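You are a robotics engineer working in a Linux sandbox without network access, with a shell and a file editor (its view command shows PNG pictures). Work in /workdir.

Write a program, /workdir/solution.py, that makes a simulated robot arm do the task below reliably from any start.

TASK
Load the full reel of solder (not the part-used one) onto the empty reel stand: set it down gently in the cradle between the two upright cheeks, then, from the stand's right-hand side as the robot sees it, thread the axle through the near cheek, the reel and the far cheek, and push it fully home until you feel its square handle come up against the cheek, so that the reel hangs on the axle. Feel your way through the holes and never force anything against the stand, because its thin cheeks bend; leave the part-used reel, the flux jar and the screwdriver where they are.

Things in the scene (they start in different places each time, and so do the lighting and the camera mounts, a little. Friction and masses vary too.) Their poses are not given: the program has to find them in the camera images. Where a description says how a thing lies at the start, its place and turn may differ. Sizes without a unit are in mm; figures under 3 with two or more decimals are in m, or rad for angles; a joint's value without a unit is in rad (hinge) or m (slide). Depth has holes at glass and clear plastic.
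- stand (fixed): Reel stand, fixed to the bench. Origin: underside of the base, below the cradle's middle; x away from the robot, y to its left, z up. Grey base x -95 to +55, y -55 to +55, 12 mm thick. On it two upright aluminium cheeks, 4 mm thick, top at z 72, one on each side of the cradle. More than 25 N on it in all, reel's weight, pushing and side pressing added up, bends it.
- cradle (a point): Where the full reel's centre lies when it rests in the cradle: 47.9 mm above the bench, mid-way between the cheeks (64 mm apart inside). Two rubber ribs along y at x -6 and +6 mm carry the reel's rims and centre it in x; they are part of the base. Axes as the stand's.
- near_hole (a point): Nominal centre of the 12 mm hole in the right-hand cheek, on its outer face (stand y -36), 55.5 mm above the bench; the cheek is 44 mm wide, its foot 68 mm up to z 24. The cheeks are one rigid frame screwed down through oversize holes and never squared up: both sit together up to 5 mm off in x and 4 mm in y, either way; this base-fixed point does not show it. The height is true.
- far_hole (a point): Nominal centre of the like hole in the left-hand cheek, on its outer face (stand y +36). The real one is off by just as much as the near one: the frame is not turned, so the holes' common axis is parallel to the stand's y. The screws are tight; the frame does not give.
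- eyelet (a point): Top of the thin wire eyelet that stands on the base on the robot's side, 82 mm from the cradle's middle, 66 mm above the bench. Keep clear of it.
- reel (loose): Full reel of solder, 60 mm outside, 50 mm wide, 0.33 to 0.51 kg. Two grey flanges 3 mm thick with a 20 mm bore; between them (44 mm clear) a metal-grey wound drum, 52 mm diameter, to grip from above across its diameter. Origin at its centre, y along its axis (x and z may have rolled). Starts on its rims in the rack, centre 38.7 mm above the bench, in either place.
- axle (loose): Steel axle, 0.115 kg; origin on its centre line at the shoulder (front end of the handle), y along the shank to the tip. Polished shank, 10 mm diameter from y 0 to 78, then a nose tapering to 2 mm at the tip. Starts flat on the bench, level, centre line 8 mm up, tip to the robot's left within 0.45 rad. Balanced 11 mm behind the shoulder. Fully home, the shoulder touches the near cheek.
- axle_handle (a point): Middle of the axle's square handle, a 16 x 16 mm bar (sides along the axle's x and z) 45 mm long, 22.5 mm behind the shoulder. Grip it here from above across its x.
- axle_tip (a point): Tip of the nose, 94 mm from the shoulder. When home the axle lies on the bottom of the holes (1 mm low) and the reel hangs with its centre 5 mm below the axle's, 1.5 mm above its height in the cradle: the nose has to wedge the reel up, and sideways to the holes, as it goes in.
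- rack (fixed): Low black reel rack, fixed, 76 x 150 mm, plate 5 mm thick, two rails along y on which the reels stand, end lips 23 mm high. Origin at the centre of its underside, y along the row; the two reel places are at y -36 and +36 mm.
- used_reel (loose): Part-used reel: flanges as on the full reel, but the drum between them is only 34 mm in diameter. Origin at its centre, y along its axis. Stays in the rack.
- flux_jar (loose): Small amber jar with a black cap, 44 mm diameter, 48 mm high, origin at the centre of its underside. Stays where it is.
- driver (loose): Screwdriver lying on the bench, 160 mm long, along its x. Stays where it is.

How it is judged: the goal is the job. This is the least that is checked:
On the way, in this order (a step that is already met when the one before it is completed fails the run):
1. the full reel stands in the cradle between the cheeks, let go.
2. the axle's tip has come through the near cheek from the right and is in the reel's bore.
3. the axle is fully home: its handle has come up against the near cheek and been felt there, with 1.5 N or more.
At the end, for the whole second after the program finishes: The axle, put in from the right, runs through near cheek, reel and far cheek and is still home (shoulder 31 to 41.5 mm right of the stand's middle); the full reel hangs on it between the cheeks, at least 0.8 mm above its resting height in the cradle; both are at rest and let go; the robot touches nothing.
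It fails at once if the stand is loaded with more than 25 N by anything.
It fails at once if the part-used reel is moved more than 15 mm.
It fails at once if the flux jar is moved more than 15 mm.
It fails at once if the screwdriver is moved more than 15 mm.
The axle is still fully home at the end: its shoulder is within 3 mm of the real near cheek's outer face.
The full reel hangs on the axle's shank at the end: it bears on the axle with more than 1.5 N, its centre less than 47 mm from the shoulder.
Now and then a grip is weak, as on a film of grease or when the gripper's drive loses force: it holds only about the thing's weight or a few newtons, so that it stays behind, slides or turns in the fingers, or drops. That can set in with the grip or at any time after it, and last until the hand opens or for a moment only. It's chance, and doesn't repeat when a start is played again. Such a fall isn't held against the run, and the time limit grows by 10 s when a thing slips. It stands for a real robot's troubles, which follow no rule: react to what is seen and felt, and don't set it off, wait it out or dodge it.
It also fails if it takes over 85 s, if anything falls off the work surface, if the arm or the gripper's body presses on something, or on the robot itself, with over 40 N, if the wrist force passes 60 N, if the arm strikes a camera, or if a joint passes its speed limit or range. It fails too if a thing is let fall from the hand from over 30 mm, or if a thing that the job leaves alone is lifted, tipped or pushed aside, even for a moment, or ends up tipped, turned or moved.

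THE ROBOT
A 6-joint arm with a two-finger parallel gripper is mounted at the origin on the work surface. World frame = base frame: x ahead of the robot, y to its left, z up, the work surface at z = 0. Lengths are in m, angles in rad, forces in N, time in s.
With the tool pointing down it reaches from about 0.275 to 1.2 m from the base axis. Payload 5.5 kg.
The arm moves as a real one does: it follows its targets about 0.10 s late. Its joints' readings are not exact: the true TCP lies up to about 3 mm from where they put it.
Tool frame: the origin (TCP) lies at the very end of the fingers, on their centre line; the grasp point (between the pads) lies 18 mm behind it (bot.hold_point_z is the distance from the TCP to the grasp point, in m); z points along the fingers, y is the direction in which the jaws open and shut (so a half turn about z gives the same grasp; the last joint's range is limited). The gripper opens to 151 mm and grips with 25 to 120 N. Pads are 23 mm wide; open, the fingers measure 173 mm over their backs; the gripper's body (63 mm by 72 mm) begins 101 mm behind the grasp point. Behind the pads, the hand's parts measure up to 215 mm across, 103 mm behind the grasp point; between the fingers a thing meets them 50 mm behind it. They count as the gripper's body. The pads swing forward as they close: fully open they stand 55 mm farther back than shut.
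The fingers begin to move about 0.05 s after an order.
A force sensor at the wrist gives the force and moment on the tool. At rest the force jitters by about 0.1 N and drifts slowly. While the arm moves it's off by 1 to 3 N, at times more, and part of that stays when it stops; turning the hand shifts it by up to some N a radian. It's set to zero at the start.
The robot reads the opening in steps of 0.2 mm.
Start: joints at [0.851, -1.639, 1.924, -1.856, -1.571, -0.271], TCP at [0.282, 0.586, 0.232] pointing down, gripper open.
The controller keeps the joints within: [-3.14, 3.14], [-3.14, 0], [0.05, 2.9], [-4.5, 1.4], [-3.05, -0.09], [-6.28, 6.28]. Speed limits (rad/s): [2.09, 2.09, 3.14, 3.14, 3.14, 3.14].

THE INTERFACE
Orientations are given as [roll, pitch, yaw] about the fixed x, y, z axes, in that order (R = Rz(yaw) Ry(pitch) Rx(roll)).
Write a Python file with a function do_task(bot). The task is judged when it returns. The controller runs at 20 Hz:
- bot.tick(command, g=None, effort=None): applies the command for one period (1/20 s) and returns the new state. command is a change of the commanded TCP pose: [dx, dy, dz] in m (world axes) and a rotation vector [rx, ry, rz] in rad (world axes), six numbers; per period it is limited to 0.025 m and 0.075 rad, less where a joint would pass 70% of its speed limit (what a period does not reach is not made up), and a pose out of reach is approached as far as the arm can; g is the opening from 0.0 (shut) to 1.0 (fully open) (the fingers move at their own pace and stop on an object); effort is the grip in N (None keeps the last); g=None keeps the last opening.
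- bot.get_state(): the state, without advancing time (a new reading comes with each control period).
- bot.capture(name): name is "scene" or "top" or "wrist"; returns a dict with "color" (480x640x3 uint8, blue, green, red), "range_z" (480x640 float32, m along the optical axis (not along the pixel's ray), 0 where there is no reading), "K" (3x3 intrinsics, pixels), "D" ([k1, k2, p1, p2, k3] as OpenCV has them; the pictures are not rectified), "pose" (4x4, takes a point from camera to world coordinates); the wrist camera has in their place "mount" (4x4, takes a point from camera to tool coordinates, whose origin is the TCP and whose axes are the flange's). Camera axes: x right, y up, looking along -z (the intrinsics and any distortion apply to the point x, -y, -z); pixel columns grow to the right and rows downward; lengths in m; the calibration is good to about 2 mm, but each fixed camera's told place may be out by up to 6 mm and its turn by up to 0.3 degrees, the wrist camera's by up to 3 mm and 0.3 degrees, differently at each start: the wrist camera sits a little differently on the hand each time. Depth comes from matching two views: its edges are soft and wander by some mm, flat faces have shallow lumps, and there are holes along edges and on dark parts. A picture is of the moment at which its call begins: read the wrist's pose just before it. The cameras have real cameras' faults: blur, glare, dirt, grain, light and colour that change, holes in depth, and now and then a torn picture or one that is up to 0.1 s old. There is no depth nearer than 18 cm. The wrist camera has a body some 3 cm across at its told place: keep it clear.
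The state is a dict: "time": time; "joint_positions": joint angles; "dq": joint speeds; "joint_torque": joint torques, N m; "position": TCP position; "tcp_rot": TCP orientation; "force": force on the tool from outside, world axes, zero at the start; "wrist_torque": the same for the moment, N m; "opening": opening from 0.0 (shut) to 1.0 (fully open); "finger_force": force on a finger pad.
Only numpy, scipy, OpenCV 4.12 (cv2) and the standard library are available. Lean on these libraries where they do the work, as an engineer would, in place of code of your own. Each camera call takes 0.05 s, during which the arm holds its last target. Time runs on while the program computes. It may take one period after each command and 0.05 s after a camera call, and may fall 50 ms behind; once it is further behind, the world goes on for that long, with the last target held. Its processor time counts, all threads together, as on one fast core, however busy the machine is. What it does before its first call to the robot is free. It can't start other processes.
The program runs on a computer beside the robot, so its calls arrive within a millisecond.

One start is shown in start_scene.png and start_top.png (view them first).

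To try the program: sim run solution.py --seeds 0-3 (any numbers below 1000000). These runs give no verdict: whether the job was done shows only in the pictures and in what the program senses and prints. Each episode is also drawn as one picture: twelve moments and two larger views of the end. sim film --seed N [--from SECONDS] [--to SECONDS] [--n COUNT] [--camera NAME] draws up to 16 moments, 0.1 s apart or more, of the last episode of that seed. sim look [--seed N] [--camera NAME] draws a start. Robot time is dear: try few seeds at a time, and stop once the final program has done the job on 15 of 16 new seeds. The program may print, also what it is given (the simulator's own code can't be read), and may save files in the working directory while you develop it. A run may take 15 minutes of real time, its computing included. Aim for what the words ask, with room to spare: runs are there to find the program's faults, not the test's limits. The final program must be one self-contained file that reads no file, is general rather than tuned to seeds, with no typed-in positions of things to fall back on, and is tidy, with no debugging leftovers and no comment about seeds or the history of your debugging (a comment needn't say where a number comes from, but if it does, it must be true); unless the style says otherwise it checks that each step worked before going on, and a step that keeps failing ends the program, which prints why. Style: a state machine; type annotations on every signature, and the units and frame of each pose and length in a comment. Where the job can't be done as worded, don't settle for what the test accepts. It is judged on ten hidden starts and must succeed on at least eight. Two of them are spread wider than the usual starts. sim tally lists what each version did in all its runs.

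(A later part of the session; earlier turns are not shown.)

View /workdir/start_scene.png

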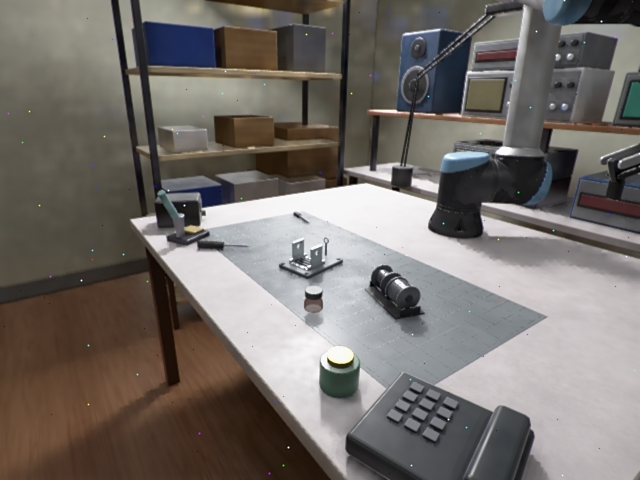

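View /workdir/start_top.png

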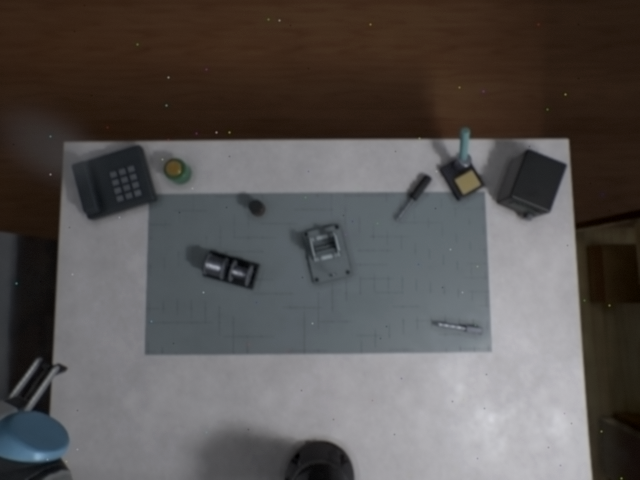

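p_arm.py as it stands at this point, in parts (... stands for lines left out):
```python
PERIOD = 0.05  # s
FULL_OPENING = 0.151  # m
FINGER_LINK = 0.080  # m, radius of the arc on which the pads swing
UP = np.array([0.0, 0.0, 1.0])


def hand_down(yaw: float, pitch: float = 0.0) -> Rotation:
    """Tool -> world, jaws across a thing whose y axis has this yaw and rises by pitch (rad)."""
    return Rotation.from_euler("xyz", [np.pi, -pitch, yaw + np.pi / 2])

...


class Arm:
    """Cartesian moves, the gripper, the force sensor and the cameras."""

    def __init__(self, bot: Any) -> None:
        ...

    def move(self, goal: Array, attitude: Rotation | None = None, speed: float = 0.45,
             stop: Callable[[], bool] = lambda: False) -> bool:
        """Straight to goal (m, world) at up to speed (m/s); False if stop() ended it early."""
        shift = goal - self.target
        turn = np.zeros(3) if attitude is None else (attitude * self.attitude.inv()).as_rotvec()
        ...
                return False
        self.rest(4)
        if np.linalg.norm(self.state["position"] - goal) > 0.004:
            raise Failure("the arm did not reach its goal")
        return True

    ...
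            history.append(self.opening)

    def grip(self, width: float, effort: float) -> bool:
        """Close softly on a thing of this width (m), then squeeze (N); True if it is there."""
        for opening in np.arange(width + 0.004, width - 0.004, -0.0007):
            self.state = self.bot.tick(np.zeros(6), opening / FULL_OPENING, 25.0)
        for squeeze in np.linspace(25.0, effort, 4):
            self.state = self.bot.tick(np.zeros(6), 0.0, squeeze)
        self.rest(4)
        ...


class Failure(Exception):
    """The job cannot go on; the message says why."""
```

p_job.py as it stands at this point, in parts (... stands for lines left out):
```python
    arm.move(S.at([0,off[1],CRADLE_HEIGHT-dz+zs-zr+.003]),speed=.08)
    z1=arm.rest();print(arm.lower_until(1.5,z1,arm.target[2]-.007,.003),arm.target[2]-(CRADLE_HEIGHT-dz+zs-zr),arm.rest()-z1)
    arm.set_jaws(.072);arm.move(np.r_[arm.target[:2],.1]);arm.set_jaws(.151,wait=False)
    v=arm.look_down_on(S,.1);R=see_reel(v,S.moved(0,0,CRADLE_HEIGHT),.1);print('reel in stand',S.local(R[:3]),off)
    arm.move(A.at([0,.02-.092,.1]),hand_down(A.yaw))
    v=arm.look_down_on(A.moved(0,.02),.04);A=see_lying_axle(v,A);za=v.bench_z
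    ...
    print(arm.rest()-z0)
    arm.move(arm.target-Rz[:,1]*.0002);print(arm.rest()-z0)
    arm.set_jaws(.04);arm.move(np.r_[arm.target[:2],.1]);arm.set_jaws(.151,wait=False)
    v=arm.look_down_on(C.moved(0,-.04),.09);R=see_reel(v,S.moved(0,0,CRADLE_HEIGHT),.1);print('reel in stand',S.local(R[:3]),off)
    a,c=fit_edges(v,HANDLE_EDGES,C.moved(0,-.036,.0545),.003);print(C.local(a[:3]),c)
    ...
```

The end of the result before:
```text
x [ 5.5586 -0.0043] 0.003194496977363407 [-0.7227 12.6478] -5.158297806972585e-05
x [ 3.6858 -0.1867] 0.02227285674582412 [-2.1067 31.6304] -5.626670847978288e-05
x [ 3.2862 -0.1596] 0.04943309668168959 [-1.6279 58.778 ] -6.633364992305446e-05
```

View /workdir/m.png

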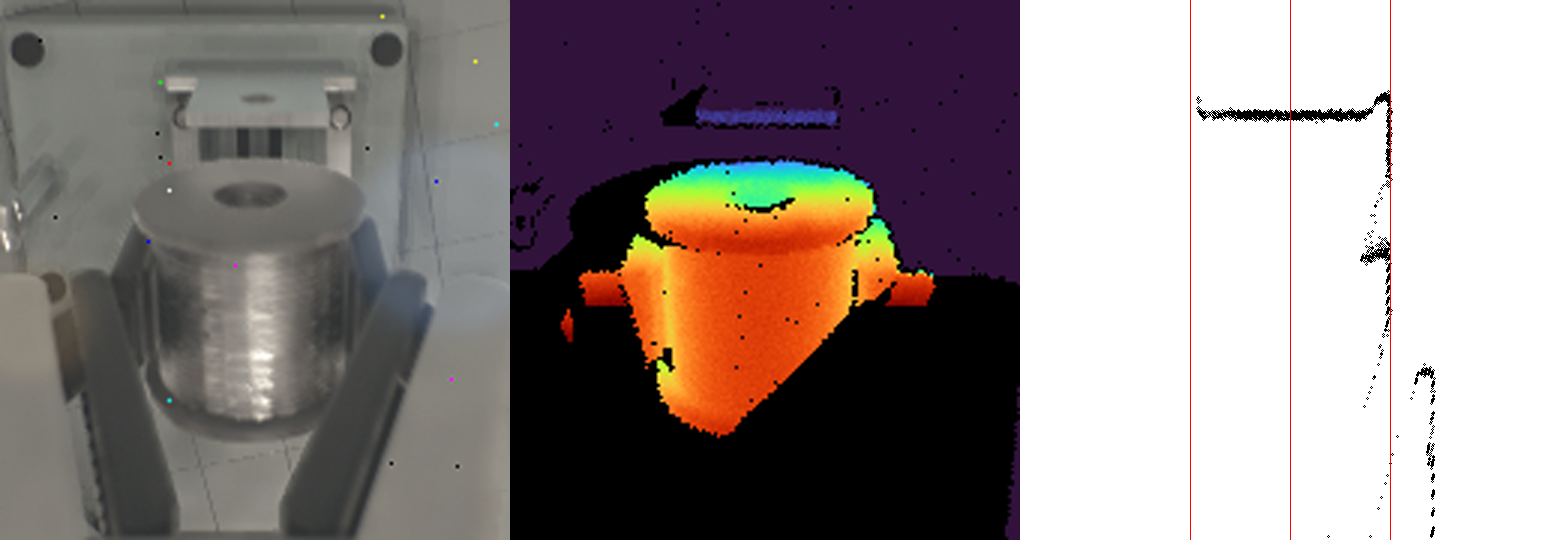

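```bash
cd /workdir; python3 - <<'E'
s=open('p_vision.py').read()
s=s[:s.index('def see_reel(')]
s=s.replace('''        points = points[np.all((points[:, :2] > low) & (points[:, :2] < high), axis=1)]
''','''        points = points[np.all((points > [*low, -0.02]) & (points < [*high, 0.095]), axis=1)]
''').replace("cls(view.points[view.points[:, 2] < 0.095], centre","cls(view.points, centre")
s=s.replace('''    def find(self''','''    def keep_changes(self, earlier: HeightMap, shape: Shape, start: Pose) -> None:
        """Flatten all that stood in the earlier map, except the thing of this shape at start."""
        i, j = np.indices(self.height.shape) + 0.5
        p = start.local(np.dstack([i, j, np.zeros_like(i)]) * self.cell + [*self.low, 0.0])
        own = ndimage.binary_dilation(shape(p[..., 0], p[..., 1]) > 0, iterations=4)
        others = ndimage.maximum_filter(earlier.height * ((earlier.height > 0.006) & ~own), 3)
        self.height = np.maximum(self.height - others, 0)

    def find(self''')
a=s.index('class View:');b=s.index('class HeightMap:')
s=s[:a]+'''class Picture:
    """The median brightness of a few shots from one place."""

    def __init__(self, shots: list[dict[str, Array]], camera: Array) -> None:
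        """camera: 4x4, camera -> bench, m."""
        self.K = shots[0]["K"]
        self.axes, self.eye = camera[:3, :3], camera[:3, 3]
        grey = np.median([cv2.cvtColor(s["color"], cv2.COLOR_BGR2GRAY) for s in shots], axis=0)
        self.log_grey = np.log(grey + 10.0)

    def brightness(self, points: Array) -> Array:
        """Log brightness where points (m, bench) appear to a camera without distortion."""
        p = (points - self.eye) @ self.axes
        cols = self.K[0, 2] - self.K[0, 0] * p[..., 0] / p[..., 2]
        rows = self.K[1, 2] + self.K[1, 1] * p[..., 1] / p[..., 2]
        return ndimage.map_coordinates(self.log_grey, [rows, cols], order=1, mode="nearest")


class View(Picture):
    """A picture with its point cloud, both levelled on the bench that they show."""

    def __init__(self, shots: list[dict[str, Array]], camera: Array) -> None:
        """camera: 4x4, camera -> world, m."""
        super().__init__(shots, camera)
        ranges = np.sort([s["range_z"] for s in shots], axis=0)
        readings = np.count_nonzero(ranges, axis=0)
        rows, cols = np.nonzero(readings)
        depth = ranges[len(shots) - 1 - readings[rows, cols] // 2, rows, cols]
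        pixels = np.c_[cols, rows].astype(np.float32)[:, None]
        rays = cv2.undistortPoints(pixels, self.K, shots[0]["D"])[:, 0]
        seen = np.c_[rays[:, 0], -rays[:, 1], -np.ones(len(rays))] * depth[:, None]

        sample = seen[::23] @ self.axes.T + self.eye * UP
        basis = np.c_[sample[:, :2], np.ones(len(sample))]
        plane = np.zeros(3)
        for tolerance in (0.015, 0.006, 0.003, 0.002):
            flat = np.abs(sample[:, 2] - basis @ plane) < tolerance
            plane = np.linalg.lstsq(basis[flat], sample[flat, 2], rcond=None)[0]
        self.bench_z = float(plane[2])  # m, world
        self.axes = Rotation.from_rotvec([-plane[1], plane[0], 0.0]).as_matrix() @ self.axes
        self.eye = self.eye - self.bench_z * UP
        self.points = seen @ self.axes.T + self.eye  # m, bench


'''+s[b:]
s=s.replace("def fit_edges(view: View,","def fit_edges(view: Picture,")
s=s.replace("\n# Sizes of the things","UP = np.array([0.0, 0.0, 1.0])\n\n# Sizes of the things")
s+='''def see_reel(view: View, guess: Pose) -> Pose | None:
    """Centre and axis of the full reel, if that is what stands on its rims near guess."""
    p = view.points
    top = p[np.hypot(p[:, 0] - guess.x, p[:, 1] - guess.y) < 0.015, 2]
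    if len(top) < 50 or np.percentile(top, 75) < 0.045:
        return None
    height = np.percentile(top, 75) - DRUM_RADIUS
    rough, misfit = HeightMap.around(view, guess, 0.075).find(
        reel_shape(height), 0.048, guess.yaw + span(0.2, 0.05))
    p = rough.local(p[p[:, 2] > height + 0.008])
    drum = p[(np.abs(p[:, 0]) < 0.019) & (np.abs(p[:, 1]) < 0.017)]
    if misfit > 0.3 or len(drum) < 200:
        print('  no reel', misfit, len(drum))  #DBG
        return None

    def off_drum(q: Array) -> Array:
        """Distances from a drum given as x, z (m, rough's frame), turn, slope (rad), radius (m)."""
        x, y, z = drum.T
        return np.hypot(x - q[0] + q[2] * y, z - q[1] - q[3] * y) - q[4]

    fit = optimize.least_squares(off_drum, [0.0, height, 0.0, 0.0, DRUM_RADIUS],
                                 loss="soft_l1", f_scale=0.001)
    x, z, turn, _, radius = fit.x
    print('  reel', np.array(rough), 'misfit %.3f' % misfit, (fit.x*1e3).round(1), '%.2f' % (np.median(np.abs(fit.fun))*1e3))  #DBG
    if np.median(np.abs(fit.fun)) > 0.001 or abs(radius - DRUM_RADIUS) > 0.004:
        return None
    return rough.moved(x, 0.0, z, turn)


def see_held_reel(view: View, hand: Pose) -> tuple[Array, float] | None:
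    """The held reel's centre (m, bench) and the rise of its axis (rad); hand is at the TCP."""
    p = hand.local(view.points)
    y, z = p[(np.abs(p[:, 0]) < 0.006) & (np.abs(p[:, 2] - 0.04) < 0.035), 1:].T
    top = np.abs(y) < 0.009
    if np.count_nonzero(top) < 40:
        return None
    slope, level = np.polyfit(y[top], z[top], 1)
    pitch = float(np.arctan(slope))
    c, s = np.cos(pitch), np.sin(pitch)
    along, above = c * y + s * (z - level), c * (z - level) - s * y
    face = along[(np.abs(above + 0.008) < 0.006) & (np.abs(along - 0.028) < 0.02)]
    middle = np.median(face) - REEL_HALF if len(face) > 10 else 0.0
    return hand.at([0.0, c * middle + s * DRUM_RADIUS, level + s * middle - c * DRUM_RADIUS]), pitch


def see_lying_axle(view: View, guess: Pose) -> Pose | None:
    """The pose of the axle where it lies on the bench near guess."""
    rough, misfit = HeightMap.around(view, guess, 0.135).find(
        axle_shape, 0.105, guess.yaw + span(0.12, 0.015))
    if misfit > 0.25:
        print('  no axle', misfit)  #DBG
        return None
    axle, _ = fit_edges(view, HANDLE_EDGES, rough.moved(0.0, 0.0, HANDLE_HALF), 0.0015)
    print('  axle', np.array(axle), 'misfit %.3f con %.2f' % (misfit, _), rough.local(axle[:3])*1e3)  #DBG
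    return axle


def see_axle_slide(picture: Picture, axle: Pose) -> float:
    """How far (m) the dark handle lies ahead of where the pose axle puts it."""
    slides = span(0.012, 0.0002)
    ends = axle.at(HANDLE_ENDS + np.outer(slides, [0, 1, 0])[:, None, None, None])
    sides = picture.brightness(ends).mean(axis=-1)
    contrast = np.sqrt(np.maximum(sides[..., 1] - sides[..., 0], 0)).mean(axis=-1) ** 2
    see_axle_slide.c = contrast.max()  #DBG
    return float(slides[contrast.argmax()])


def see_held_axle(view: View, hand: Pose) -> Pose | None:
    """The pose of the held axle, if it is level and held near its handle's middle."""
    p = hand.local(view.points)
    top = p[np.all(np.abs(p - [0.0, 0.064, 0.011]) < [0.002, 0.028, 0.009], axis=1)]
    if len(top) < 80:
        return None
    slope, level = np.polyfit(top[:, 1] - 0.09, top[:, 2], 1)
    axle = hand.moved(0.0, HANDLE_LENGTH / 2, level - SHANK_RADIUS)
    slide = see_axle_slide(view, axle)
    print('  held axle n %d slope %.4f z %.2f slide %.1f con %.2f' % (len(top), slope, axle.z*1e3, slide*1e3, see_axle_slide.c))  #DBG
    return axle.moved(0.0, slide) if abs(slope) < 0.02 and abs(slide) < 0.006 else None


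def see_threaded_axle(view: View, cheeks: Pose) -> Pose | None:
    """The pose of the axle that sticks out of the near cheek, at the height of its handle."""
    p = cheeks.local(view.points)
    p = p[np.all(np.abs(p - [0.0, -0.115, 0.05]) < [0.03, 0.075, 0.03], axis=1)]
    if len(p) < 200:
        return None
    rear = np.percentile(p[:, 1], 1)
    x, _, z = np.median(p[np.abs(p[:, 1] - rear - HANDLE_LENGTH / 2) < 0.016], axis=0)
    rough = cheeks.moved(x, rear + HANDLE_LENGTH, z - HANDLE_HALF)
    axle, contrast = fit_edges(view, HANDLE_EDGES, rough, 0.002)
    print('  threaded', cheeks.local(rough[:3])*1e3, cheeks.local(axle[:3])*1e3, contrast)  #DBG
    return axle if contrast > 0.05 else rough
'''
s=s.replace("FLANGE_RADIUS = 0.030\n","REEL_HALF = 0.025  # reel frame, |y| of the flanges' outer faces\nFLANGE_RADIUS = 0.030\n")
s=s.replace("np.abs(y) < 0.025], [drum","np.abs(y) < REEL_HALF], [drum")
s=s.replace("# The top of the handle; m, axle frame.\n","# The top of the handle, and the middle of its two ends; m, axle frame.\n")
s=s.replace("(-HANDLE_LENGTH, 0.0), HANDLE_HALF)\n","(-HANDLE_LENGTH, 0.0), HANDLE_HALF)\nHANDLE_ENDS = rectangle((-0.005, 0.005), (-HANDLE_LENGTH, 0.0), HANDLE_HALF)[::2]\n",1)
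s=s.replace("cheeks, c2 =","cheeks, _ =").replace("(misfit, contrast, c2), 'rough', stand.local(rough[:3])[:2]*1e3, 'depth', middle*1e3, 'col', stand.local(cheeks[:3])[:2]*1e3)","(misfit, contrast, _), 'depth', (middle*1e3).round(1), 'col', (stand.local(cheeks[:3])[:2]*1e3).round(1))")
open('p_vision.py','w').write(s)
E
cat > p_arm.py <<'E'


# ---------------------------------------------------------------- moving and feeling

PERIOD = 0.05  # s
FULL_OPENING = 0.151  # m
CLEAR_HEIGHT = 0.098  # m, world z of the TCP: over the stand, the reels and the jar
YIELD = 2e-5  # m per period for each N of side force
FORCE_NOISE = 0.8  # N


class Failure(Exception):
    """The job cannot go on; the message says why."""


def hand_down(yaw: float, pitch: float = 0.0) -> Rotation:
    """Tool -> world, jaws across a thing whose y axis has this yaw and rises by pitch (rad)."""
    return Rotation.from_euler("xyz", [np.pi, -pitch, yaw + np.pi / 2])


def give_way(force: Array) -> Array:
    """The shift (m) for one period that eases a contact force (N), in the force's axes."""
    return np.clip(YIELD * (force - np.clip(force, -FORCE_NOISE, FORCE_NOISE)), -1.5e-4, 1.5e-4)


class Arm:
    """Cartesian moves, the gripper, the force sensor and the cameras."""

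    def __init__(self, bot: Any) -> None:
        self.bot = bot
        self.state = bot.get_state()
        self.target = np.array(self.state["position"])  # commanded TCP; m, world
        self.attitude = Rotation.from_euler("xyz", self.state["tcp_rot"])  # commanded tool -> world
        self.mount = np.array(bot.capture("wrist")["mount"])  # camera -> tool; m
        self.bench_z = 0.0  # as the wrist camera last saw it; m, world
        self.zero = np.zeros(3)  # force reading that counts as no contact; N, world

    @property
    def opening(self) -> float:
        """The gap between the pads (m); it reads low when the fingers flex under a grip."""
        return self.state["opening"] * FULL_OPENING

    @property
    def force(self) -> Array:
        """The force on the tool since the last tare; N, world."""
        return self.state["force"] - self.zero

    @property
    def hand(self) -> Pose:
        """A level frame at the TCP, its y along the held thing's."""
        ahead = self.attitude.apply([1.0, 0.0, 0.0])
        return Pose(*(self.state["position"] - self.bench_z * UP), np.arctan2(-ahead[0], ahead[1]))

    def step(self, shift: Array = np.zeros(3), turn: Array = np.zeros(3),
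             opening: float | None = None, effort: float | None = None) -> None:
        """One period: shift (m, world), turn (rotation vector, rad, world), jaws (m, N)."""
        self.target = self.target + shift
        self.attitude = Rotation.from_rotvec(turn) * self.attitude
        jaws = None if opening is None else opening / FULL_OPENING
        self.state = self.bot.tick([*shift, *turn], jaws, effort)

    def rest(self, periods: int) -> Array:
        """Stand still; returns the mean force (N, world)."""
        total = np.zeros(3)
        for _ in range(periods):
            self.step()
            total += self.force
        return total / periods

    def tare(self) -> None:
        """Take the present force as no contact."""
        self.zero = self.zero + self.rest(5)

    def move(self, goal: Array, attitude: Rotation | None = None, speed: float = 0.45,
             stop: Callable[[], bool] | None = None) -> bool:
        """Straight to goal (m, world) at up to speed (m/s); False if stop() ended it early."""
        shift = goal - self.target
        turn = np.zeros(3) if attitude is None else (attitude * self.attitude.inv()).as_rotvec()
        way, angle = np.linalg.norm(shift), np.linalg.norm(turn)
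        for_speed = max(np.pi / 2 * way / speed, angle + 2.2 * way)
        for_acceleration = max(2.0 * np.sqrt(way), 0.9 * np.sqrt(angle))
        phase = np.linspace(0.0, np.pi, int(max(for_speed, for_acceleration) / PERIOD) + 2)
        for share in np.diff(-np.cos(phase) / 2):
            self.step(share * shift, share * turn)
            if stop is not None and stop():
                self.rest(4)
                return False
        self.rest(3)
        if np.linalg.norm(self.state["position"] - goal) > 0.004:
            raise Failure("the arm did not reach its goal")
        return True

    def move_guarded(self, goal: Array, speed: float, attitude: Rotation | None = None,
                     limit: float = 5.0) -> bool:
        """As move(); False if it met a force over limit (N) that was still there at rest."""
        while not self.move(goal, attitude, speed, lambda: np.linalg.norm(self.force) > limit):
            if np.linalg.norm(self.rest(2)) > 0.7 * limit:
                return False
        return True

    def at_height(self, z: float) -> Array:
        """The present target at another height; m, world."""
        return np.r_[self.target[:2], z]

    def to_bring(self, point: Array, goal: Array, attitude: Rotation) -> Array:
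        """The TCP (m, world) that, at attitude, puts a held point at goal (both m, bench)."""
        lever = (attitude * self.attitude.inv()).apply(point - self.hand[:3])
        return goal - lever + self.bench_z * UP

    def touch_down(self, force: float, travel: float) -> bool:
        """Sink slowly until pushed up with force (N); False if nothing is met within travel (m)."""
        floor = self.target[2] - travel
        while self.target[2] > floor:
            self.step(-0.0025 * PERIOD * UP)
            if self.force[2] > force and self.rest(2)[2] > force:
                return True
        return False

    def open_jaws(self, opening: float) -> None:
        """Bring the fingers to opening (m)."""
        for _ in range(40):
            self.step(opening=opening)
            if abs(self.opening - opening) < 0.002:
                return
        raise Failure("the fingers did not open")

    def grip(self, width: float, effort: float) -> bool:
        """Close softly on a thing of this width (m), then squeeze (N); True if it is there.

        The pads swing downwards as they close, so the hand gives way upwards.
        """
        self.tare()
        closing = [(opening, 25.0) for opening in width + np.arange(0.004, -0.003, -0.0007)]
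        squeezing = [(0.0, squeeze) for squeeze in np.linspace(25.0, effort, 6)]
        for opening, squeeze in closing + squeezing + [(0.0, effort)] * 4:
            self.step(give_way(self.force) * UP, opening=opening, effort=squeeze)
        return self.holds(width)

    def holds(self, width: float) -> bool:
        """Whether the closed fingers are kept apart by a thing of about this width (m)."""
        return -0.008 < self.opening - width < 0.003

    def clear_away(self) -> None:
        """Rise straight up with the empty hand, and start to open it fully."""
        if self.target[2] < CLEAR_HEIGHT - 0.001:
            self.move(self.at_height(CLEAR_HEIGHT))
        self.step(opening=FULL_OPENING)

    def camera(self) -> Array:
        """4x4, wrist camera -> world; m."""
        tool = np.eye(4)
        tool[:3, :3] = Rotation.from_euler("xyz", self.state["tcp_rot"]).as_matrix()
        tool[:3, 3] = self.state["position"]
        return tool @ self.mount

    def glance(self) -> Picture:
        """One quick picture from the wrist camera."""
        camera = self.camera()
        camera[2, 3] -= self.bench_z
        return Picture([self.bot.capture("wrist")], camera)

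    def look(self) -> View:
        """What the wrist camera sees with the arm at rest."""
        self.rest(3)
        view = View([self.bot.capture("wrist") for _ in range(3)], self.camera())
        self.bench_z = view.bench_z
        return view

    def look_down_on(self, place: Pose) -> View:
        """Look with the hand open and the wrist camera straight above place."""
        self.clear_away()
        x, y, _ = place.at([0.0, -self.mount[0, 3], 0.0])
        self.move(np.array([x, y, CLEAR_HEIGHT]), hand_down(place.yaw))
        self.open_jaws(FULL_OPENING)
        return self.look()

    def overview(self) -> HeightMap:
        """The bench in front of the robot, as the top camera sees it."""
        shots = [self.bot.capture("top") for _ in range(5)]
        points = View(shots, shots[0]["pose"]).points
        return HeightMap(points, np.array([0.15, -0.75]), np.array([1.0, 0.75]), 0.004)
E
cat > p_job.py <<'E'


# ---------------------------------------------------------------- the job

MOST_VISITS = 5  # to any one state
REEL_OPENING, REEL_EFFORT = 0.072, 70.0  # m, N
AXLE_OPENING, AXLE_EFFORT = 0.032, 60.0  # m, N
REEL_GRIP_DEPTH = 0.023  # m, TCP below the reel's centre
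REEL_CARRY_HEIGHT = CHEEK_TOP + FLANGE_RADIUS + 0.012  # m, bench z of the reel's centre
AXLE_WEIGHT = 1.13  # N
LYING_HEIGHT = HOLE_HEIGHT - 0.001  # m, bench z of the axle's axis on the bottom of the holes
# Where the tip is aimed at each try: x and z from the lying position; m, cheeks frame.
AIMS = ((0.0, 0.0), (0.002, -0.001), (-0.002, -0.001), (0.0, 0.002))

# Threading goes by depth: how far the tip is past the near cheek's outer face, m.
OFF_BASE_DEPTH = -0.037  # the tip is clear of the stand's base
AIM_DEPTH = -0.005
SUPPORTED_DEPTH = 0.050  # from here on the axle stays in place when let go
HOME_MARGIN = 0.0025  # the shoulder is expected to touch within this of depth TIP
# Depth -> speed (m/s): slow where the tip meets a cheek or the reel, slowest before home.
SPEEDS = ((0.016, 0.020, 0.030, 0.034, 0.061, 0.065, 0.070, 0.073, 0.089, TIP - HOME_MARGIN),
          (0.005, 0.008, 0.008, 0.012, 0.012, 0.005, 0.005, 0.008, 0.008, 0.002))
# Depth -> force (N) at which the axle counts as blocked.
FORCE_LIMITS = ((0.002, 0.008, 0.020, 0.060, 0.072), (3.5, 6.0, 7.0, 7.0, 10.0))
# Depth -> how far (m) the axle may lean towards the reel's bore without touching the hole.
LEANS = ((0.012, 0.016, 0.030, 0.040), (0.0014, 0.0004, 0.0004, 0.0))


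class State(Enum):
    """Each state is carried out by the method of Job with its name, which returns the next."""
    SURVEY = auto()
    MEASURE_STAND = auto()
    CHOOSE_REEL = auto()
    PICK_REEL = auto()
    CARRY_REEL = auto()
    SEAT_REEL = auto()
    LOCATE_REEL = auto()
    SEARCH_REEL = auto()
    LOCATE_AXLE = auto()
    SEARCH_AXLE = auto()
    PICK_AXLE = auto()
    AIM_AXLE = auto()
    THREAD_AXLE = auto()
    WITHDRAW_AXLE = auto()
    PUT_BACK_AXLE = auto()
    INSPECT = auto()
    REGRIP_AXLE = auto()
    DONE = auto()


class Job:
    """The state machine, and what it has found out. All poses: m and rad, bench frame."""

    first_map: HeightMap  # the bench before anything was moved
    stand: Pose
    cheeks: Pose
    rack: Pose
    reel: Pose  # where last seen or expected
    reel_start: Pose
    reel_view: View  # the view in which it was last seen
    axle: Pose  # where last seen or expected when not held
    axle_start: Pose
    shoulder: Array  # the held axle's origin; m, frame Arm.hand

    def __init__(self, bot: Any) -> None:
        self.arm = Arm(bot)
        self.pick_z: float | None = None  # TCP for a grip just above the bench; m, world
        self.misses = 0  # times the axle was blocked on entering
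        self.felt_home = False

    def run(self) -> None:
        """Go from state to state until the job is done; raises Failure if it cannot be."""
        state, visits = State.SURVEY, Counter()
        while state is not State.DONE:
            visits[state] += 1
            if visits[state] > MOST_VISITS:
                raise Failure(f"{state.name} was tried {MOST_VISITS} times without success")
            print('%.1f' % self.arm.state['time'], state.name)  #DBG
            state = getattr(self, state.name.lower())()

    def recover(self, trouble: str, state: State) -> State:
        """Report a trouble and hand on the state that deals with it."""
        print(f"{self.arm.state['time']:.1f} s: {trouble}; next: {state.name}")
        return state

    # ---- finding things

    def survey(self) -> State:
        """Find the stand, the rack and the axle roughly."""
        self.first_map = self.arm.overview()
        self.stand, stand_misfit = self.first_map.find(stand_shape, 0.12, span(0.9, 0.05), 0.025)
        self.rack, rack_misfit = self.first_map.find(rack_shape, 0.09, span(np.pi, 0.07))
        self.axle, axle_misfit = self.first_map.find(axle_shape, 0.105, span(0.9, 0.05))
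        print('  top %.2f %.2f %.2f' % (stand_misfit, rack_misfit, axle_misfit))  #DBG
        if max(stand_misfit, rack_misfit, axle_misfit) > 0.45:
            return self.recover("the stand, the rack or the axle is not in sight", State.SURVEY)
        self.rack = self.facing_like_stand(self.rack)
        self.axle_start = self.axle
        return State.MEASURE_STAND

    def facing_like_stand(self, pose: Pose) -> Pose:
        """The pose or its half turn, whichever is nearer to the stand's turn."""
        turn = (pose.yaw - self.stand.yaw + np.pi / 2) % np.pi - np.pi / 2
        return pose._replace(yaw=self.stand.yaw + turn)

    def measure_stand(self) -> State:
        """Measure base and cheeks from three places, and correct the camera's mount so they agree."""
        sightings, offsets = [], []
        for along, turn in ((0.0, -1.2), (-0.02, 0.0), (0.07, 0.0)):  # m and rad, stand frame
            view = self.arm.look_down_on(self.stand.moved(0.0, along, yaw=turn))
            seen = see_stand(view, self.stand)
            if seen is None:
                return self.recover("the stand was not recognised", State.MEASURE_STAND)
            self.stand, offset = seen
            sightings.append((self.stand, view.eye, self.arm.attitude))
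            offsets.append(offset)

        def origins(error: Array) -> Array:
            """The stand's origins (m, bench) with the mount moved in tool x, y (m) and turned (rad)."""
            return np.array([eye + attitude.apply([*error[:2], 0.0])
                             + turn_z(-error[2]) @ (stand[:3] - eye)
                             for stand, eye, attitude in sightings])

        def disagreement(error: Array) -> Array:
            """The scatter of the origins (m), and a weak pull of the turn towards zero."""
            return np.r_[(origins(error) - origins(error).mean(axis=0)).ravel(), 0.03 * error[2]]

        fit = optimize.least_squares(disagreement, np.zeros(3), method="lm")
        print('  cal', (fit.x*1e3).round(2), np.abs(fit.fun).max().round(5))  #DBG
        if np.abs(fit.fun).max() > 0.001 or np.ptp(offsets, axis=0).max() > 0.0025:
            return self.recover("the views of the stand disagree", State.MEASURE_STAND)
        self.arm.mount[:2, 3] += fit.x[:2]
        self.arm.mount[:3, :3] = turn_z(fit.x[2]) @ self.arm.mount[:3, :3]
        yaw = np.mean([stand.yaw for stand, _, _ in sightings]) - fit.x[2]
        self.stand = Pose(*origins(fit.x).mean(axis=0), yaw)
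        self.cheeks = self.stand.moved(*np.median(offsets, axis=0))
        return State.CHOOSE_REEL

    def search(self, shape: Shape, reach: float, start: Pose) -> Pose | None:
        """Draw the arm out of the top camera's way and look for a thing that has got away."""
        self.arm.open_jaws(min(self.arm.opening + AXLE_OPENING, REEL_OPENING))
        self.arm.move(self.arm.at_height(0.13))
        self.arm.move(np.array([0.33, self.arm.target[1], 0.2]), hand_down(0.0))
        bench = self.arm.overview()
        bench.keep_changes(self.first_map, shape, start)
        pose, misfit = bench.find(shape, reach, span(np.pi, 0.07))
        print('  search', np.array(pose), misfit)  #DBG
        return pose if misfit < 0.45 else None

    # ---- the reel

    def choose_reel(self) -> State:
        """Tell the full reel from the part-used one by the size of its drum."""
        self.reel_view = self.arm.look_down_on(self.rack)
        seen = [see_reel(self.reel_view, self.rack.moved(0.0, y)) for y in (-RACK_PLACE, RACK_PLACE)]
        full = [reel for reel in seen if reel is not None]
        if len(full) != 1:
            return self.recover(f"the rack shows {len(full)} full reels", State.CHOOSE_REEL)
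        self.reel = self.reel_start = full[0]
        return State.PICK_REEL

    def pick_reel(self) -> State:
        """Grip the drum, lift it a little and check that its weight is in the hand."""
        arm, reel = self.arm, self.reel
        p = reel.local(self.reel_view.points)
        beside = p[(np.abs(np.abs(p[:, 0]) - 0.043) < 0.008) & (np.abs(p[:, 1]) < 0.015), 2]
        room = -np.percentile(beside, 95) - 0.003 if len(beside) > 30 else REEL_GRIP_DEPTH
        print('  room %.3f %d' % (room, len(beside)))  #DBG
        if room < 0.012:
            return self.recover("there is no room for the fingers beside the reel", State.LOCATE_REEL)
        grip = reel.at([0.0, 0.0, -min(room, REEL_GRIP_DEPTH)])
        arm.step(opening=REEL_OPENING)
        arm.move(np.r_[grip[:2], CLEAR_HEIGHT], hand_down(reel.yaw))
        arm.tare()
        if not arm.move_guarded(grip, 0.12):
            return self.recover("the fingers met something beside the reel", State.LOCATE_REEL)
        if arm.grip(2 * DRUM_RADIUS, REEL_EFFORT):
            slipping = self.slip_alarm()
            arm.move(grip + 0.008 * UP)
            if arm.rest(3)[2] < -2.0 and not slipping() and self.squeezing(REEL_EFFORT):
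                print('  weight', arm.force.round(1), '%.1f' % (arm.opening*1e3))  #DBG
                return State.CARRY_REEL
            arm.move_guarded(grip, 0.01, limit=7.0)
        arm.open_jaws(REEL_OPENING)
        return self.recover("the grip on the reel did not hold", State.LOCATE_REEL)

    def squeezing(self, effort: float) -> bool:
        """Whether the pads press with something like the ordered effort (N)."""
        return self.arm.state["finger_force"] > 0.5 * effort

    def slip_alarm(self) -> Callable[[], bool]:
        """A test for slip from now on: the fingers flex more as a load moves towards their ends."""
        opening = self.arm.opening
        return lambda: abs(self.arm.opening - opening) > 0.0005

    def carry_reel(self) -> State:
        """Take the reel up and over the cradle; higher, if it sinks in the fingers on the way."""
        arm = self.arm
        slipping = self.slip_alarm()
        height = REEL_CARRY_HEIGHT - REEL_GRIP_DEPTH
        if not (arm.move(arm.at_height(height), stop=slipping) and
                arm.move(self.seat_point(height), hand_down(self.stand.yaw), stop=slipping)):
            print('  slip in carry', arm.opening, arm.state['finger_force'])  #DBG
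            height += REEL_GRIP_DEPTH
            for goal, attitude in ((arm.at_height(height), None),
                                   (self.seat_point(height), hand_down(self.stand.yaw))):
                if not arm.move(goal, attitude, stop=lambda: not arm.holds(2 * DRUM_RADIUS)):
                    return self.recover("the reel slipped out of the hand", State.SEARCH_REEL)
        return State.SEAT_REEL

    def seat_point(self, z: float) -> Array:
        """The point at height z over the ribs, near the middle between the cheeks; m, bench."""
        middle = self.stand.local(self.cheeks[:3])[1]
        return self.stand.at([0.0, np.clip(middle, -0.003, 0.002), z])

    def seat_reel(self) -> State:
        """See how the reel lies in the hand, lower it until the cradle bears it, and let go."""
        arm = self.arm
        slipping = self.slip_alarm()
        seen = see_held_reel(arm.look(), arm.hand)
        if not arm.holds(2 * DRUM_RADIUS):
            self.reel = self.stand
            return self.recover("the reel slipped out over the stand", State.LOCATE_REEL)
        if seen is None:
            return self.recover("the reel does not show in the hand", State.SEAT_REEL)
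        centre, pitch = seen
        print('  held reel', (arm.hand.local(centre)*1e3).round(1), '%.3f' % pitch)  #DBG
        arm.tare()
        if centre[2] > CHEEK_TOP + FLANGE_RADIUS:
            tilt = pitch if abs(pitch) > 0.04 else 0.0
            level = Rotation.from_rotvec(-tilt * turn_z(self.stand.yaw)[:, 0]) * arm.attitude
            arm.move(arm.to_bring(centre, self.seat_point(centre[2]), level), level)
        drop = centre[2] - CRADLE_HEIGHT
        if drop > 0.001:
            if not arm.move(arm.target - (drop - 0.003) * UP, speed=0.08,
                            stop=lambda: slipping() or arm.force[2] > 5.0):
                arm.move(arm.target + 0.004 * UP)
                return self.recover("the reel shifted or touched on the way down", State.SEAT_REEL)
            arm.tare()
            z0 = arm.target[2]  #DBG
            if not arm.touch_down(1.5, 0.007):
                return self.recover("the cradle was not felt", State.SEAT_REEL)
            print('  seated after %.1f' % ((z0 - arm.target[2])*1e3), arm.force.round(1))  #DBG
        arm.open_jaws(REEL_OPENING)
        self.reel = self.stand
        return State.LOCATE_REEL

    def locate_reel(self) -> State:
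        """Look where the reel is expected: go on if it is in the cradle, else pick it up again."""
        self.reel_view = self.arm.look_down_on(self.reel)
        reel = see_reel(self.reel_view, self.reel)
        if reel is None:
            return self.recover("the reel is not where it was expected", State.SEARCH_REEL)
        self.reel = reel
        print('  reel in stand', (self.stand.local(reel[:3])*1e3).round(1))  #DBG
        if np.all(np.abs(self.stand.local(reel[:3]) - CRADLE_HEIGHT * UP) < [0.004, 0.013, 0.003]):
            return State.LOCATE_AXLE
        again = see_reel(self.arm.look(), reel)
        if again is None or abs(reel.local(again[:3])[0]) > 0.001:
            return self.recover("the reel is still rolling", State.LOCATE_REEL)
        return State.PICK_REEL

    def search_reel(self) -> State:
        """Find a reel that has fallen."""
        reel = self.search(reel_shape(FLANGE_RADIUS + 0.003), 0.052, self.reel_start)
        if reel is None:
            return self.recover("no full reel on its rims is in sight", State.SEARCH_REEL)
        self.reel = self.facing_like_stand(reel)
        return State.LOCATE_REEL

    # ---- the axle

    def locate_axle(self) -> State:
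        """Measure the axle on the bench."""
        axle = see_lying_axle(self.arm.look_down_on(self.axle.moved(0.0, 0.035)), self.axle)
        if axle is None:
            return self.recover("the axle is not where it was expected", State.SEARCH_AXLE)
        self.axle = axle
        return State.PICK_AXLE

    def search_axle(self) -> State:
        """Find an axle that has fallen."""
        axle = self.search(axle_shape, 0.105, self.axle_start)
        if axle is None:
            return self.recover("the axle is not in sight", State.SEARCH_AXLE)
        self.axle = axle
        return State.LOCATE_AXLE

    def pick_axle(self) -> State:
        """Feel for the bench, grip the handle just above it and lift."""
        arm = self.arm
        handle = self.axle.at([0.0, -HANDLE_LENGTH / 2, 0.0])
        arm.step(opening=AXLE_OPENING)
        arm.move(np.r_[handle[:2], CLEAR_HEIGHT], hand_down(self.axle.yaw))
        arm.tare()
        if not arm.move_guarded(arm.at_height(0.004), 0.12):
            return self.recover("the fingers met something beside the axle", State.LOCATE_AXLE)
        if self.pick_z is None:
            arm.tare()
            if not arm.touch_down(1.2, 0.010):
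                return self.recover("the bench was not felt", State.LOCATE_AXLE)
            self.pick_z = arm.state["position"][2] + 0.0028
            print('  pick_z %.1f bench %.1f' % (self.pick_z*1e3, arm.bench_z*1e3))  #DBG
        arm.move(arm.at_height(self.pick_z))
        if not (arm.grip(2 * HANDLE_HALF, AXLE_EFFORT) and self.squeezing(AXLE_EFFORT)):
            arm.open_jaws(AXLE_OPENING)
            return self.recover("the grip on the axle did not hold", State.LOCATE_AXLE)
        self.shoulder = arm.hand.local(self.axle[:3]) * [0.0, 1.0, 1.0]
        arm.move(arm.target + 0.015 * UP)
        if not self.measure_held_axle():
            return self.recover("the axle did not come up level", State.PUT_BACK_AXLE)
        arm.move(arm.target + (LYING_HEIGHT - self.held_axle().z) * UP)
        arm.move(self.threading_point(OFF_BASE_DEPTH), hand_down(self.cheeks.yaw), 0.3,
                 lambda: not arm.holds(2 * HANDLE_HALF))
        if not self.measure_held_axle():
            return self.recover("the axle slipped on the way", State.PUT_BACK_AXLE)
        return State.AIM_AXLE

    def measure_held_axle(self) -> bool:
        """See where the axle lies in the hand; False if it is gone or lies badly."""
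        axle = see_held_axle(self.arm.look(), self.arm.hand)
        if axle is None or not self.squeezing(AXLE_EFFORT):
            return False
        self.shoulder = self.arm.hand.local(axle[:3])
        return True

    def held_axle(self) -> Pose:
        """Where the held axle is now."""
        return self.arm.hand.moved(*self.shoulder)

    def depth(self, axle: Pose) -> float:
        """How far (m) this axle's tip is past the near cheek's outer face."""
        return self.cheeks.local(axle[:3])[1] + TIP + CHEEK_FACE

    def lean(self, depth: float) -> float:
        """The offset towards the cradle (m, cheeks x) that helps the tip into the reel's bore."""
        cradle = self.cheeks.local(self.stand[:3])[0]
        return np.clip(cradle / 0.005, -1.0, 1.0) * np.interp(depth, *LEANS)

    def threading_point(self, depth: float) -> Array:
        """The TCP (m, world) that aims the held axle at the near hole from this depth (m)."""
        x, z = AIMS[self.misses % len(AIMS)]
        shoulder = np.array([x + self.lean(depth), depth - TIP - CHEEK_FACE, LYING_HEIGHT + z])
        return self.cheeks.at(shoulder - self.shoulder) + self.arm.bench_z * UP

    def aim_axle(self) -> State:
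        """Bring the tip up to the near hole, and check once more that the axle is level."""
        arm = self.arm
        arm.tare()
        if not (arm.move_guarded(self.threading_point(AIM_DEPTH), 0.05) and self.measure_held_axle()):
            return self.recover("the axle slipped in front of the hole", State.PUT_BACK_AXLE)
        arm.move(self.threading_point(AIM_DEPTH))
        arm.tare()
        return State.THREAD_AXLE

    def feed(self, advance: float) -> Array:
        """Advance (m) along the holes, giving way across them; returns the force (N, cheeks frame)."""
        axes, axle = turn_z(self.cheeks.yaw), self.held_axle()
        depth = self.depth(axle)
        shift = give_way(self.arm.force @ axes)
        off_line = self.cheeks.local(axle[:3]) - LYING_HEIGHT * UP
        shift[off_line * np.sign(shift) > 0.003] = 0.0
        shift[0] += self.lean(depth + advance) - self.lean(depth)
        shift[1] = advance
        self.arm.step(axes @ shift)
        return self.arm.force @ axes

    def follow_slide(self) -> float:
        """See how far (m) the axle has slid forwards in the fingers, and take note of it."""
        slides = []
        for _ in range(2):
            slides.append(see_axle_slide(self.arm.glance(), self.held_axle()))
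            self.dbg_slides.append(slides[-1])  #DBG
            if abs(slides[-1]) < 0.0012 or np.ptp(slides) > 0.0015:
                return 0.0
        self.shoulder[1] += slides[-1]
        print('  slid %.1f at %.1f' % (slides[-1]*1e3, self.depth(self.held_axle())*1e3), self.arm.force.round(1))  #DBG
        return slides[-1]
    dbg_slides = []  #DBG

    def thread_axle(self) -> State:
        """Feed the axle in by feel until its handle comes up against the cheek."""
        arm = self.arm
        force, slid, drags = np.zeros(3), 0.0, []  # N, cheeks frame; m; N
        self.felt_home = False
        tr = []  #DBG
        for period in range(round(30.0 / PERIOD)):
            depth = self.depth(self.held_axle())
            if depth > TIP - HOME_MARGIN and period > 6:
                tr = np.array(tr)  #DBG
                print('  F', ' '.join('%d:%s' % (d, '/'.join('%.1f' % v for v in k[np.abs(k[:, 1:]).argmax(0), [1, 2, 3]])) for d in range(-10, 100, 12) if len(k := tr[(tr[:, 0] >= d) & (tr[:, 0] < d + 12)])))  #DBG
                print('  slides max %.1f' % (np.abs(self.dbg_slides + [0]).max()*1e3), 'line', (self.cheeks.local(self.held_axle()[:3])*1e3).round(1))  #DBG
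                self.felt_home = self.press_home(float(np.median(drags[-10:])))
                return State.INSPECT
            spare = np.interp(depth, *FORCE_LIMITS) - np.linalg.norm(force)
            way_out = State.INSPECT if depth > SUPPORTED_DEPTH else State.WITHDRAW_AXLE
            if spare < 0.0:
                print('  blocked', force.round(1))  #DBG
                self.feed(-0.002)
                self.misses += 1
                return self.recover(f"the axle is blocked {depth * 1e3:.0f} mm in", way_out)
            # Near home the cheek hides the handle's front end from the camera.
            if period % 8 == 7 and depth < TIP - 0.008:
                slid -= self.follow_slide()
            if abs(slid) > (0.003 if depth > SUPPORTED_DEPTH else 0.007):
                return self.recover("the axle slides in the fingers", way_out)
            if not arm.holds(2 * HANDLE_HALF):
                return self.recover("the axle has left the fingers", State.INSPECT)
            force = self.feed(np.interp(depth, *SPEEDS) * np.clip(spare / 3.0, 0.2, 1.0) * PERIOD)
            drags.append(-force[1])
            tr.append([depth*1e3, *force])  #DBG
        raise Failure("the axle goes in too slowly")

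    def press_home(self, drag: float) -> bool:
        """Creep on until the push rises well over the sliding drag (N) and stays there."""
        ahead = turn_z(self.cheeks.yaw)[:, 1]
        for _ in range(round(2.5 * HOME_MARGIN / (0.002 * PERIOD))):
            if -self.feed(0.002 * PERIOD)[1] > drag + 3.0 and -self.arm.rest(8) @ ahead > drag + 2.5:
                print('  home drag %.1f push %.1f at %.1f' % (drag, -self.arm.force @ ahead, (self.depth(self.held_axle()) - TIP)*1e3))  #DBG
                return True
        return False

    def withdraw_axle(self) -> State:
        """Draw the axle back out of the near hole, to aim or grip it anew."""
        slid = 0.0  # m
        for period in range(round(8.0 / PERIOD)):
            if self.depth(self.held_axle()) < AIM_DEPTH:
                well_held = abs(self.shoulder[1] - HANDLE_LENGTH / 2) < 0.004 and slid == 0.0
                return State.AIM_AXLE if well_held else State.PUT_BACK_AXLE
            if period % 8 == 7:
                slid += self.follow_slide()
            if slid > 0.012 or np.linalg.norm(self.feed(-0.012 * PERIOD)) > 12.0:
                break
        return self.recover("the axle does not come back out", State.INSPECT)

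    def put_back_axle(self) -> State:
        """Lay a badly held axle down where it first lay; the bench levels it in a light grip."""
        arm = self.arm
        if arm.opening < 0.004:
            return self.recover("the hand is empty", State.SEARCH_AXLE)
        axle = self.held_axle()
        if axle.z > LYING_HEIGHT / 2:
            too_near = max(self.depth(axle) - OFF_BASE_DEPTH, 0.0)
            arm.move(arm.target - too_near * turn_z(self.cheeks.yaw)[:, 1], speed=0.1)
            x, y, _ = self.axle_start.at(-self.shoulder)
            arm.move(np.array([x, y, arm.target[2]]), hand_down(self.axle_start.yaw), 0.25)
        arm.step(effort=25.0)
        arm.tare()
        if arm.move_guarded(arm.at_height(self.pick_z + 0.007), 0.05, limit=10.0):
            arm.move_guarded(arm.at_height(self.pick_z + 0.002), 0.008, limit=10.0)
        self.axle = self.held_axle()
        arm.open_jaws(AXLE_OPENING)
        return State.LOCATE_AXLE

    def inspect(self) -> State:
        """Let go and look: the job is done if the axle is home and the reel hangs on it."""
        arm = self.arm
        if arm.opening < AXLE_OPENING:
            arm.rest(3)
            self.axle = self.held_axle()
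            arm.open_jaws(AXLE_OPENING)
        view = arm.look_down_on(self.axle)
        axle = see_threaded_axle(view, self.cheeks)
        if axle is None:
            return self.recover("the axle is not in the stand", State.SEARCH_AXLE)
        self.axle = axle
        gap = TIP - self.depth(axle)
        if gap > 0.0018:
            return self.recover(f"the handle is {gap * 1e3:.0f} mm off the cheek", State.REGRIP_AXLE)
        if not self.felt_home:
            return self.recover("the handle was not felt against the cheek", State.REGRIP_AXLE)
        reel = see_reel(view, self.cheeks)
        if reel is not None: print('  final reel', (self.cheeks.local(reel[:3])*1e3).round(1), 'rise %.1f' % ((reel.z - self.reel.z)*1e3))  #DBG
        hanging = self.cheeks.moved(0.0, 0.0, LYING_HEIGHT - 0.005)
        if reel is None or np.any(np.abs(hanging.local(reel[:3])) > [0.005, 0.010, 0.003]):
            return self.recover("the reel is not seen to hang on the axle", State.INSPECT)
        return State.DONE

    def regrip_axle(self) -> State:
        """Take a new grip on the axle where it sticks in the stand, and level it."""
        arm = self.arm
        _, y, z = self.cheeks.local(self.axle.at([0.0, -HANDLE_LENGTH / 2, 0.0]))
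        handle = self.cheeks.at([0.0, y, z])
        arm.step(opening=AXLE_OPENING)
        arm.move(np.r_[handle[:2], CLEAR_HEIGHT], hand_down(self.cheeks.yaw))
        arm.open_jaws(AXLE_OPENING)
        arm.tare()
        if not (arm.move_guarded(arm.at_height(self.pick_z + z - HANDLE_HALF), 0.08)
                and arm.grip(2 * HANDLE_HALF, AXLE_EFFORT)):
            arm.open_jaws(AXLE_OPENING + 0.004)
            return self.recover("the handle could not be gripped", State.INSPECT)
        arm.zero = arm.zero - AXLE_WEIGHT * UP
        levelled = handle
        if self.depth(self.axle) < 0.084:  # until then the far hole does not hold the shank level
            levelled = self.cheeks.at([0.0, y, LYING_HEIGHT])
            attitude = hand_down(self.cheeks.yaw, np.arctan2(z - LYING_HEIGHT, -y - CHEEK_FACE))
            arm.move_guarded(arm.to_bring(handle, levelled, attitude), 0.015, attitude)
        self.shoulder = arm.hand.local(levelled) + [0.0, HANDLE_LENGTH / 2, 0.0]
        # A run-up is needed to tell the sliding drag from the touch of the cheek.
        overrun = self.depth(self.held_axle()) - (TIP - 2.5 * HOME_MARGIN)
        for _ in range(int(overrun / 0.0003)):
            self.feed(-0.0003)
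        return State.THREAD_AXLE


def do_task(bot: Any) -> None:
    """Hang the full reel on the stand, or say why that could not be done."""
    try:
        Job(bot).run()
    except Failure as failure:
        print(f"Stopped: {failure}.")
    else:
        print("Done: the axle is home and the full reel hangs on it.")
E
cat > build.sh <<'E'
cat p_vision.py p_arm.py p_job.py p_log.py > dev.py
cat p_vision.py p_arm.py p_job.py | grep -v '#DBG' > solution.py
E
sh build.sh; sim run dev.py --seeds 3-4
```

```text
seed 3: ran (53.87 s, 1.07 s of it while the program computed)
  peaks (forces smoothed over 0.04 s; joint_speed as a share of its limit): {'wrist_N': 9.45, 'joint_speed': 0.46}
  printed:
    0.0 SURVEY
      top 0.08 0.10 0.10
    0.0 MEASURE_STAND
      stand [0.5645 0.0373 0.     0.045 ] misfit 0.01 con 0.97 0.38 depth [-4.5 -0.4] col [-5.  -0.7]
      stand [0.5651 0.0362 0.     0.045 ] misfit 0.01 con 1.01 0.39 depth [-5.1 -0.6] col [-5.1 -0.7]
      stand [0.5654 0.0365 0.     0.045 ] misfit 0.01 con 0.97 0.34 depth [-5.5 -0.2] col [-5.  -1.1]
      cal [0.88 0.42 3.1 ] 0.00018
    6.7 CHOOSE_REEL
      reel [ 0.5486  0.2896  0.     -0.2216] misfit 0.033 [ -0.8  38.4 -24.1  -0.7  25.6] 0.30
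      reel [ 0.5619  0.3604  0.     -0.2216] misfit 0.106 [  2.3  38.7 -18.9  -3.   16.5] 0.30
    8.3 PICK_REEL
      room 0.031 737
      weight [-0.2  0.1 -3.7] 49.6
    12.5 CARRY_REEL
    14.4 SEAT_REEL
      held reel [ 0.   0.1 24.2] -0.006
      seated after 4.1 [-0.6 -0.   3.4]
    18.8 LOCATE_REEL
      reel [0.5648 0.0365 0.     0.0419] misfit 0.043 [-0.5 48.  22.4  1.4 25. ] 0.30
      reel in stand [-1.2 -0.7 48. ]
    20.5 LOCATE_AXLE
      axle [ 0.5449 -0.3202  0.008   0.085 ] misfit 0.026 con 0.21 [0.8 1.5 8. ]
    22.2 PICK_AXLE
      pick_z 2.7 bench 2.8
      held axle n 406 slope 0.0036 z 22.18 slide -1.2 con 0.42
      held axle n 408 slope 0.0009 z 54.56 slide -1.2 con 0.53
    31.0 AIM_AXLE
      held axle n 408 slope -0.0007 z 54.36 slide -1.2 con 0.53
    33.3 THREAD_AXLE
      F -10:0.6/0.5/-0.4 2:0.7/0.3/0.4 14:0.8/-0.8/-0.9 26:0.5/-1.0/-1.1 38:0.7/-0.9/-1.3 50:0.8/-1.3/-1.3 62:0.9/-1.2/-1.1 74:1.1/-2.8/-1.4 86:0.8/-2.0/-1.2
      slides max 0.4 line [ -0.1 -38.4  53.9]
      home drag 1.7 push 6.0 at 0.8
    50.2 INSPECT
      threaded [  0.4024 -36.2919  54.1105] [  0.3024 -36.4919  54.1105] 0.4773808500027702
      reel [0.5598 0.0446 0.     0.0419] misfit 0.105 [ 0.3 49.2 -2.9 -2.7 25.2] 0.31
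      final reel [-0.2  8.3 49.2] rise 1.2
    Done: the axle is home and the full reel hangs on it.
    log 53547
seed 4: ran (55.19 s, 0.99 s of it while the program computed)
  peaks (forces smoothed over 0.04 s; joint_speed as a share of its limit): {'wrist_N': 8.09, 'joint_speed': 0.44}
  printed:
    0.0 SURVEY
      top 0.08 0.11 0.13
    0.0 MEASURE_STAND
      stand [ 0.6785  0.0098  0.     -0.202 ] misfit 0.01 con 0.98 0.37 depth [ 0.2 -0.8] col [ 0.1 -1.1]
      stand [ 0.6783  0.0082  0.     -0.202 ] misfit 0.01 con 1.04 0.35 depth [-0.5 -0.6] col [-0.1 -1. ]
      stand [ 0.679   0.0089  0.     -0.203 ] misfit 0.01 con 1.00 0.31 depth [-0.4 -1. ] col [-0.  -1.5]
      cal [0.78 0.75 5.59] 0.00037
    6.9 CHOOSE_REEL
      reel [0.6253 0.2338 0.     0.02  ] misfit 0.104 [ 2.6 38.3 11.4 -3.5 16.8] 0.30
      reel [0.6262 0.3072 0.     0.02  ] misfit 0.031 [-0.3 38.6  8.5 -1.7 25.2] 0.33
    8.4 PICK_REEL
      room 0.031 920
      weight [ 0.  -0.2 -4.5] 49.4
    12.9 CARRY_REEL
    14.9 SEAT_REEL
      held reel [-0.  -0.4 21.2] -0.008
      seated after 4.6 [-1.3  0.3  4. ]
    19.4 LOCATE_REEL
      reel [ 0.6787  0.0085  0.     -0.2079] misfit 0.040 [-0.8 47.9 -8.  -4.5 24.8] 0.32
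      reel in stand [-1.4 -0.9 47.9]
    21.1 LOCATE_AXLE
      axle [ 0.486  -0.3711  0.008   0.2   ] misfit 0.028 con 0.21 [0.1 1.7 8. ]
    23.0 PICK_AXLE
      pick_z 2.6 bench 0.2
      held axle n 394 slope -0.0003 z 22.03 slide 0.6 con 0.19
      held axle n 402 slope -0.0011 z 54.13 slide 0.6 con 0.45
    32.1 AIM_AXLE
      held axle n 400 slope -0.0013 z 54.39 slide 0.6 con 0.44
    34.5 THREAD_AXLE
      F -10:-0.4/0.6/-0.3 2:-0.4/0.4/-0.4 14:-0.7/-1.1/-1.2 26:-0.5/-1.2/-1.4 38:0.5/-1.1/-1.4 50:-0.5/-0.9/-1.6 62:-0.6/-1.9/-1.1 74:0.8/-3.7/-1.7 86:0.6/-2.7/-1.5
      slides max 0.2 line [ -0.1 -38.4  53.8]
      home drag 2.4 push 7.0 at 1.2
    51.6 INSPECT
      threaded [  0.2488 -35.9191  53.8736] [  0.0488 -36.3191  53.8736] 0.39107872905200713
      reel [ 0.6814  0.0164  0.     -0.2079] misfit 0.116 [-0.5 49.2 -0.5  1.7 24.9] 0.33
      final reel [-0.   8.5 49.2] rise 1.3
    Done: the axle is home and the full reel hangs on it.
    log 30144
seed 3 drawn, picture: /workdir/pics/film_8_3.png
seed 4 drawn, picture: /workdir/pics/film_8_4.png
2 run
```

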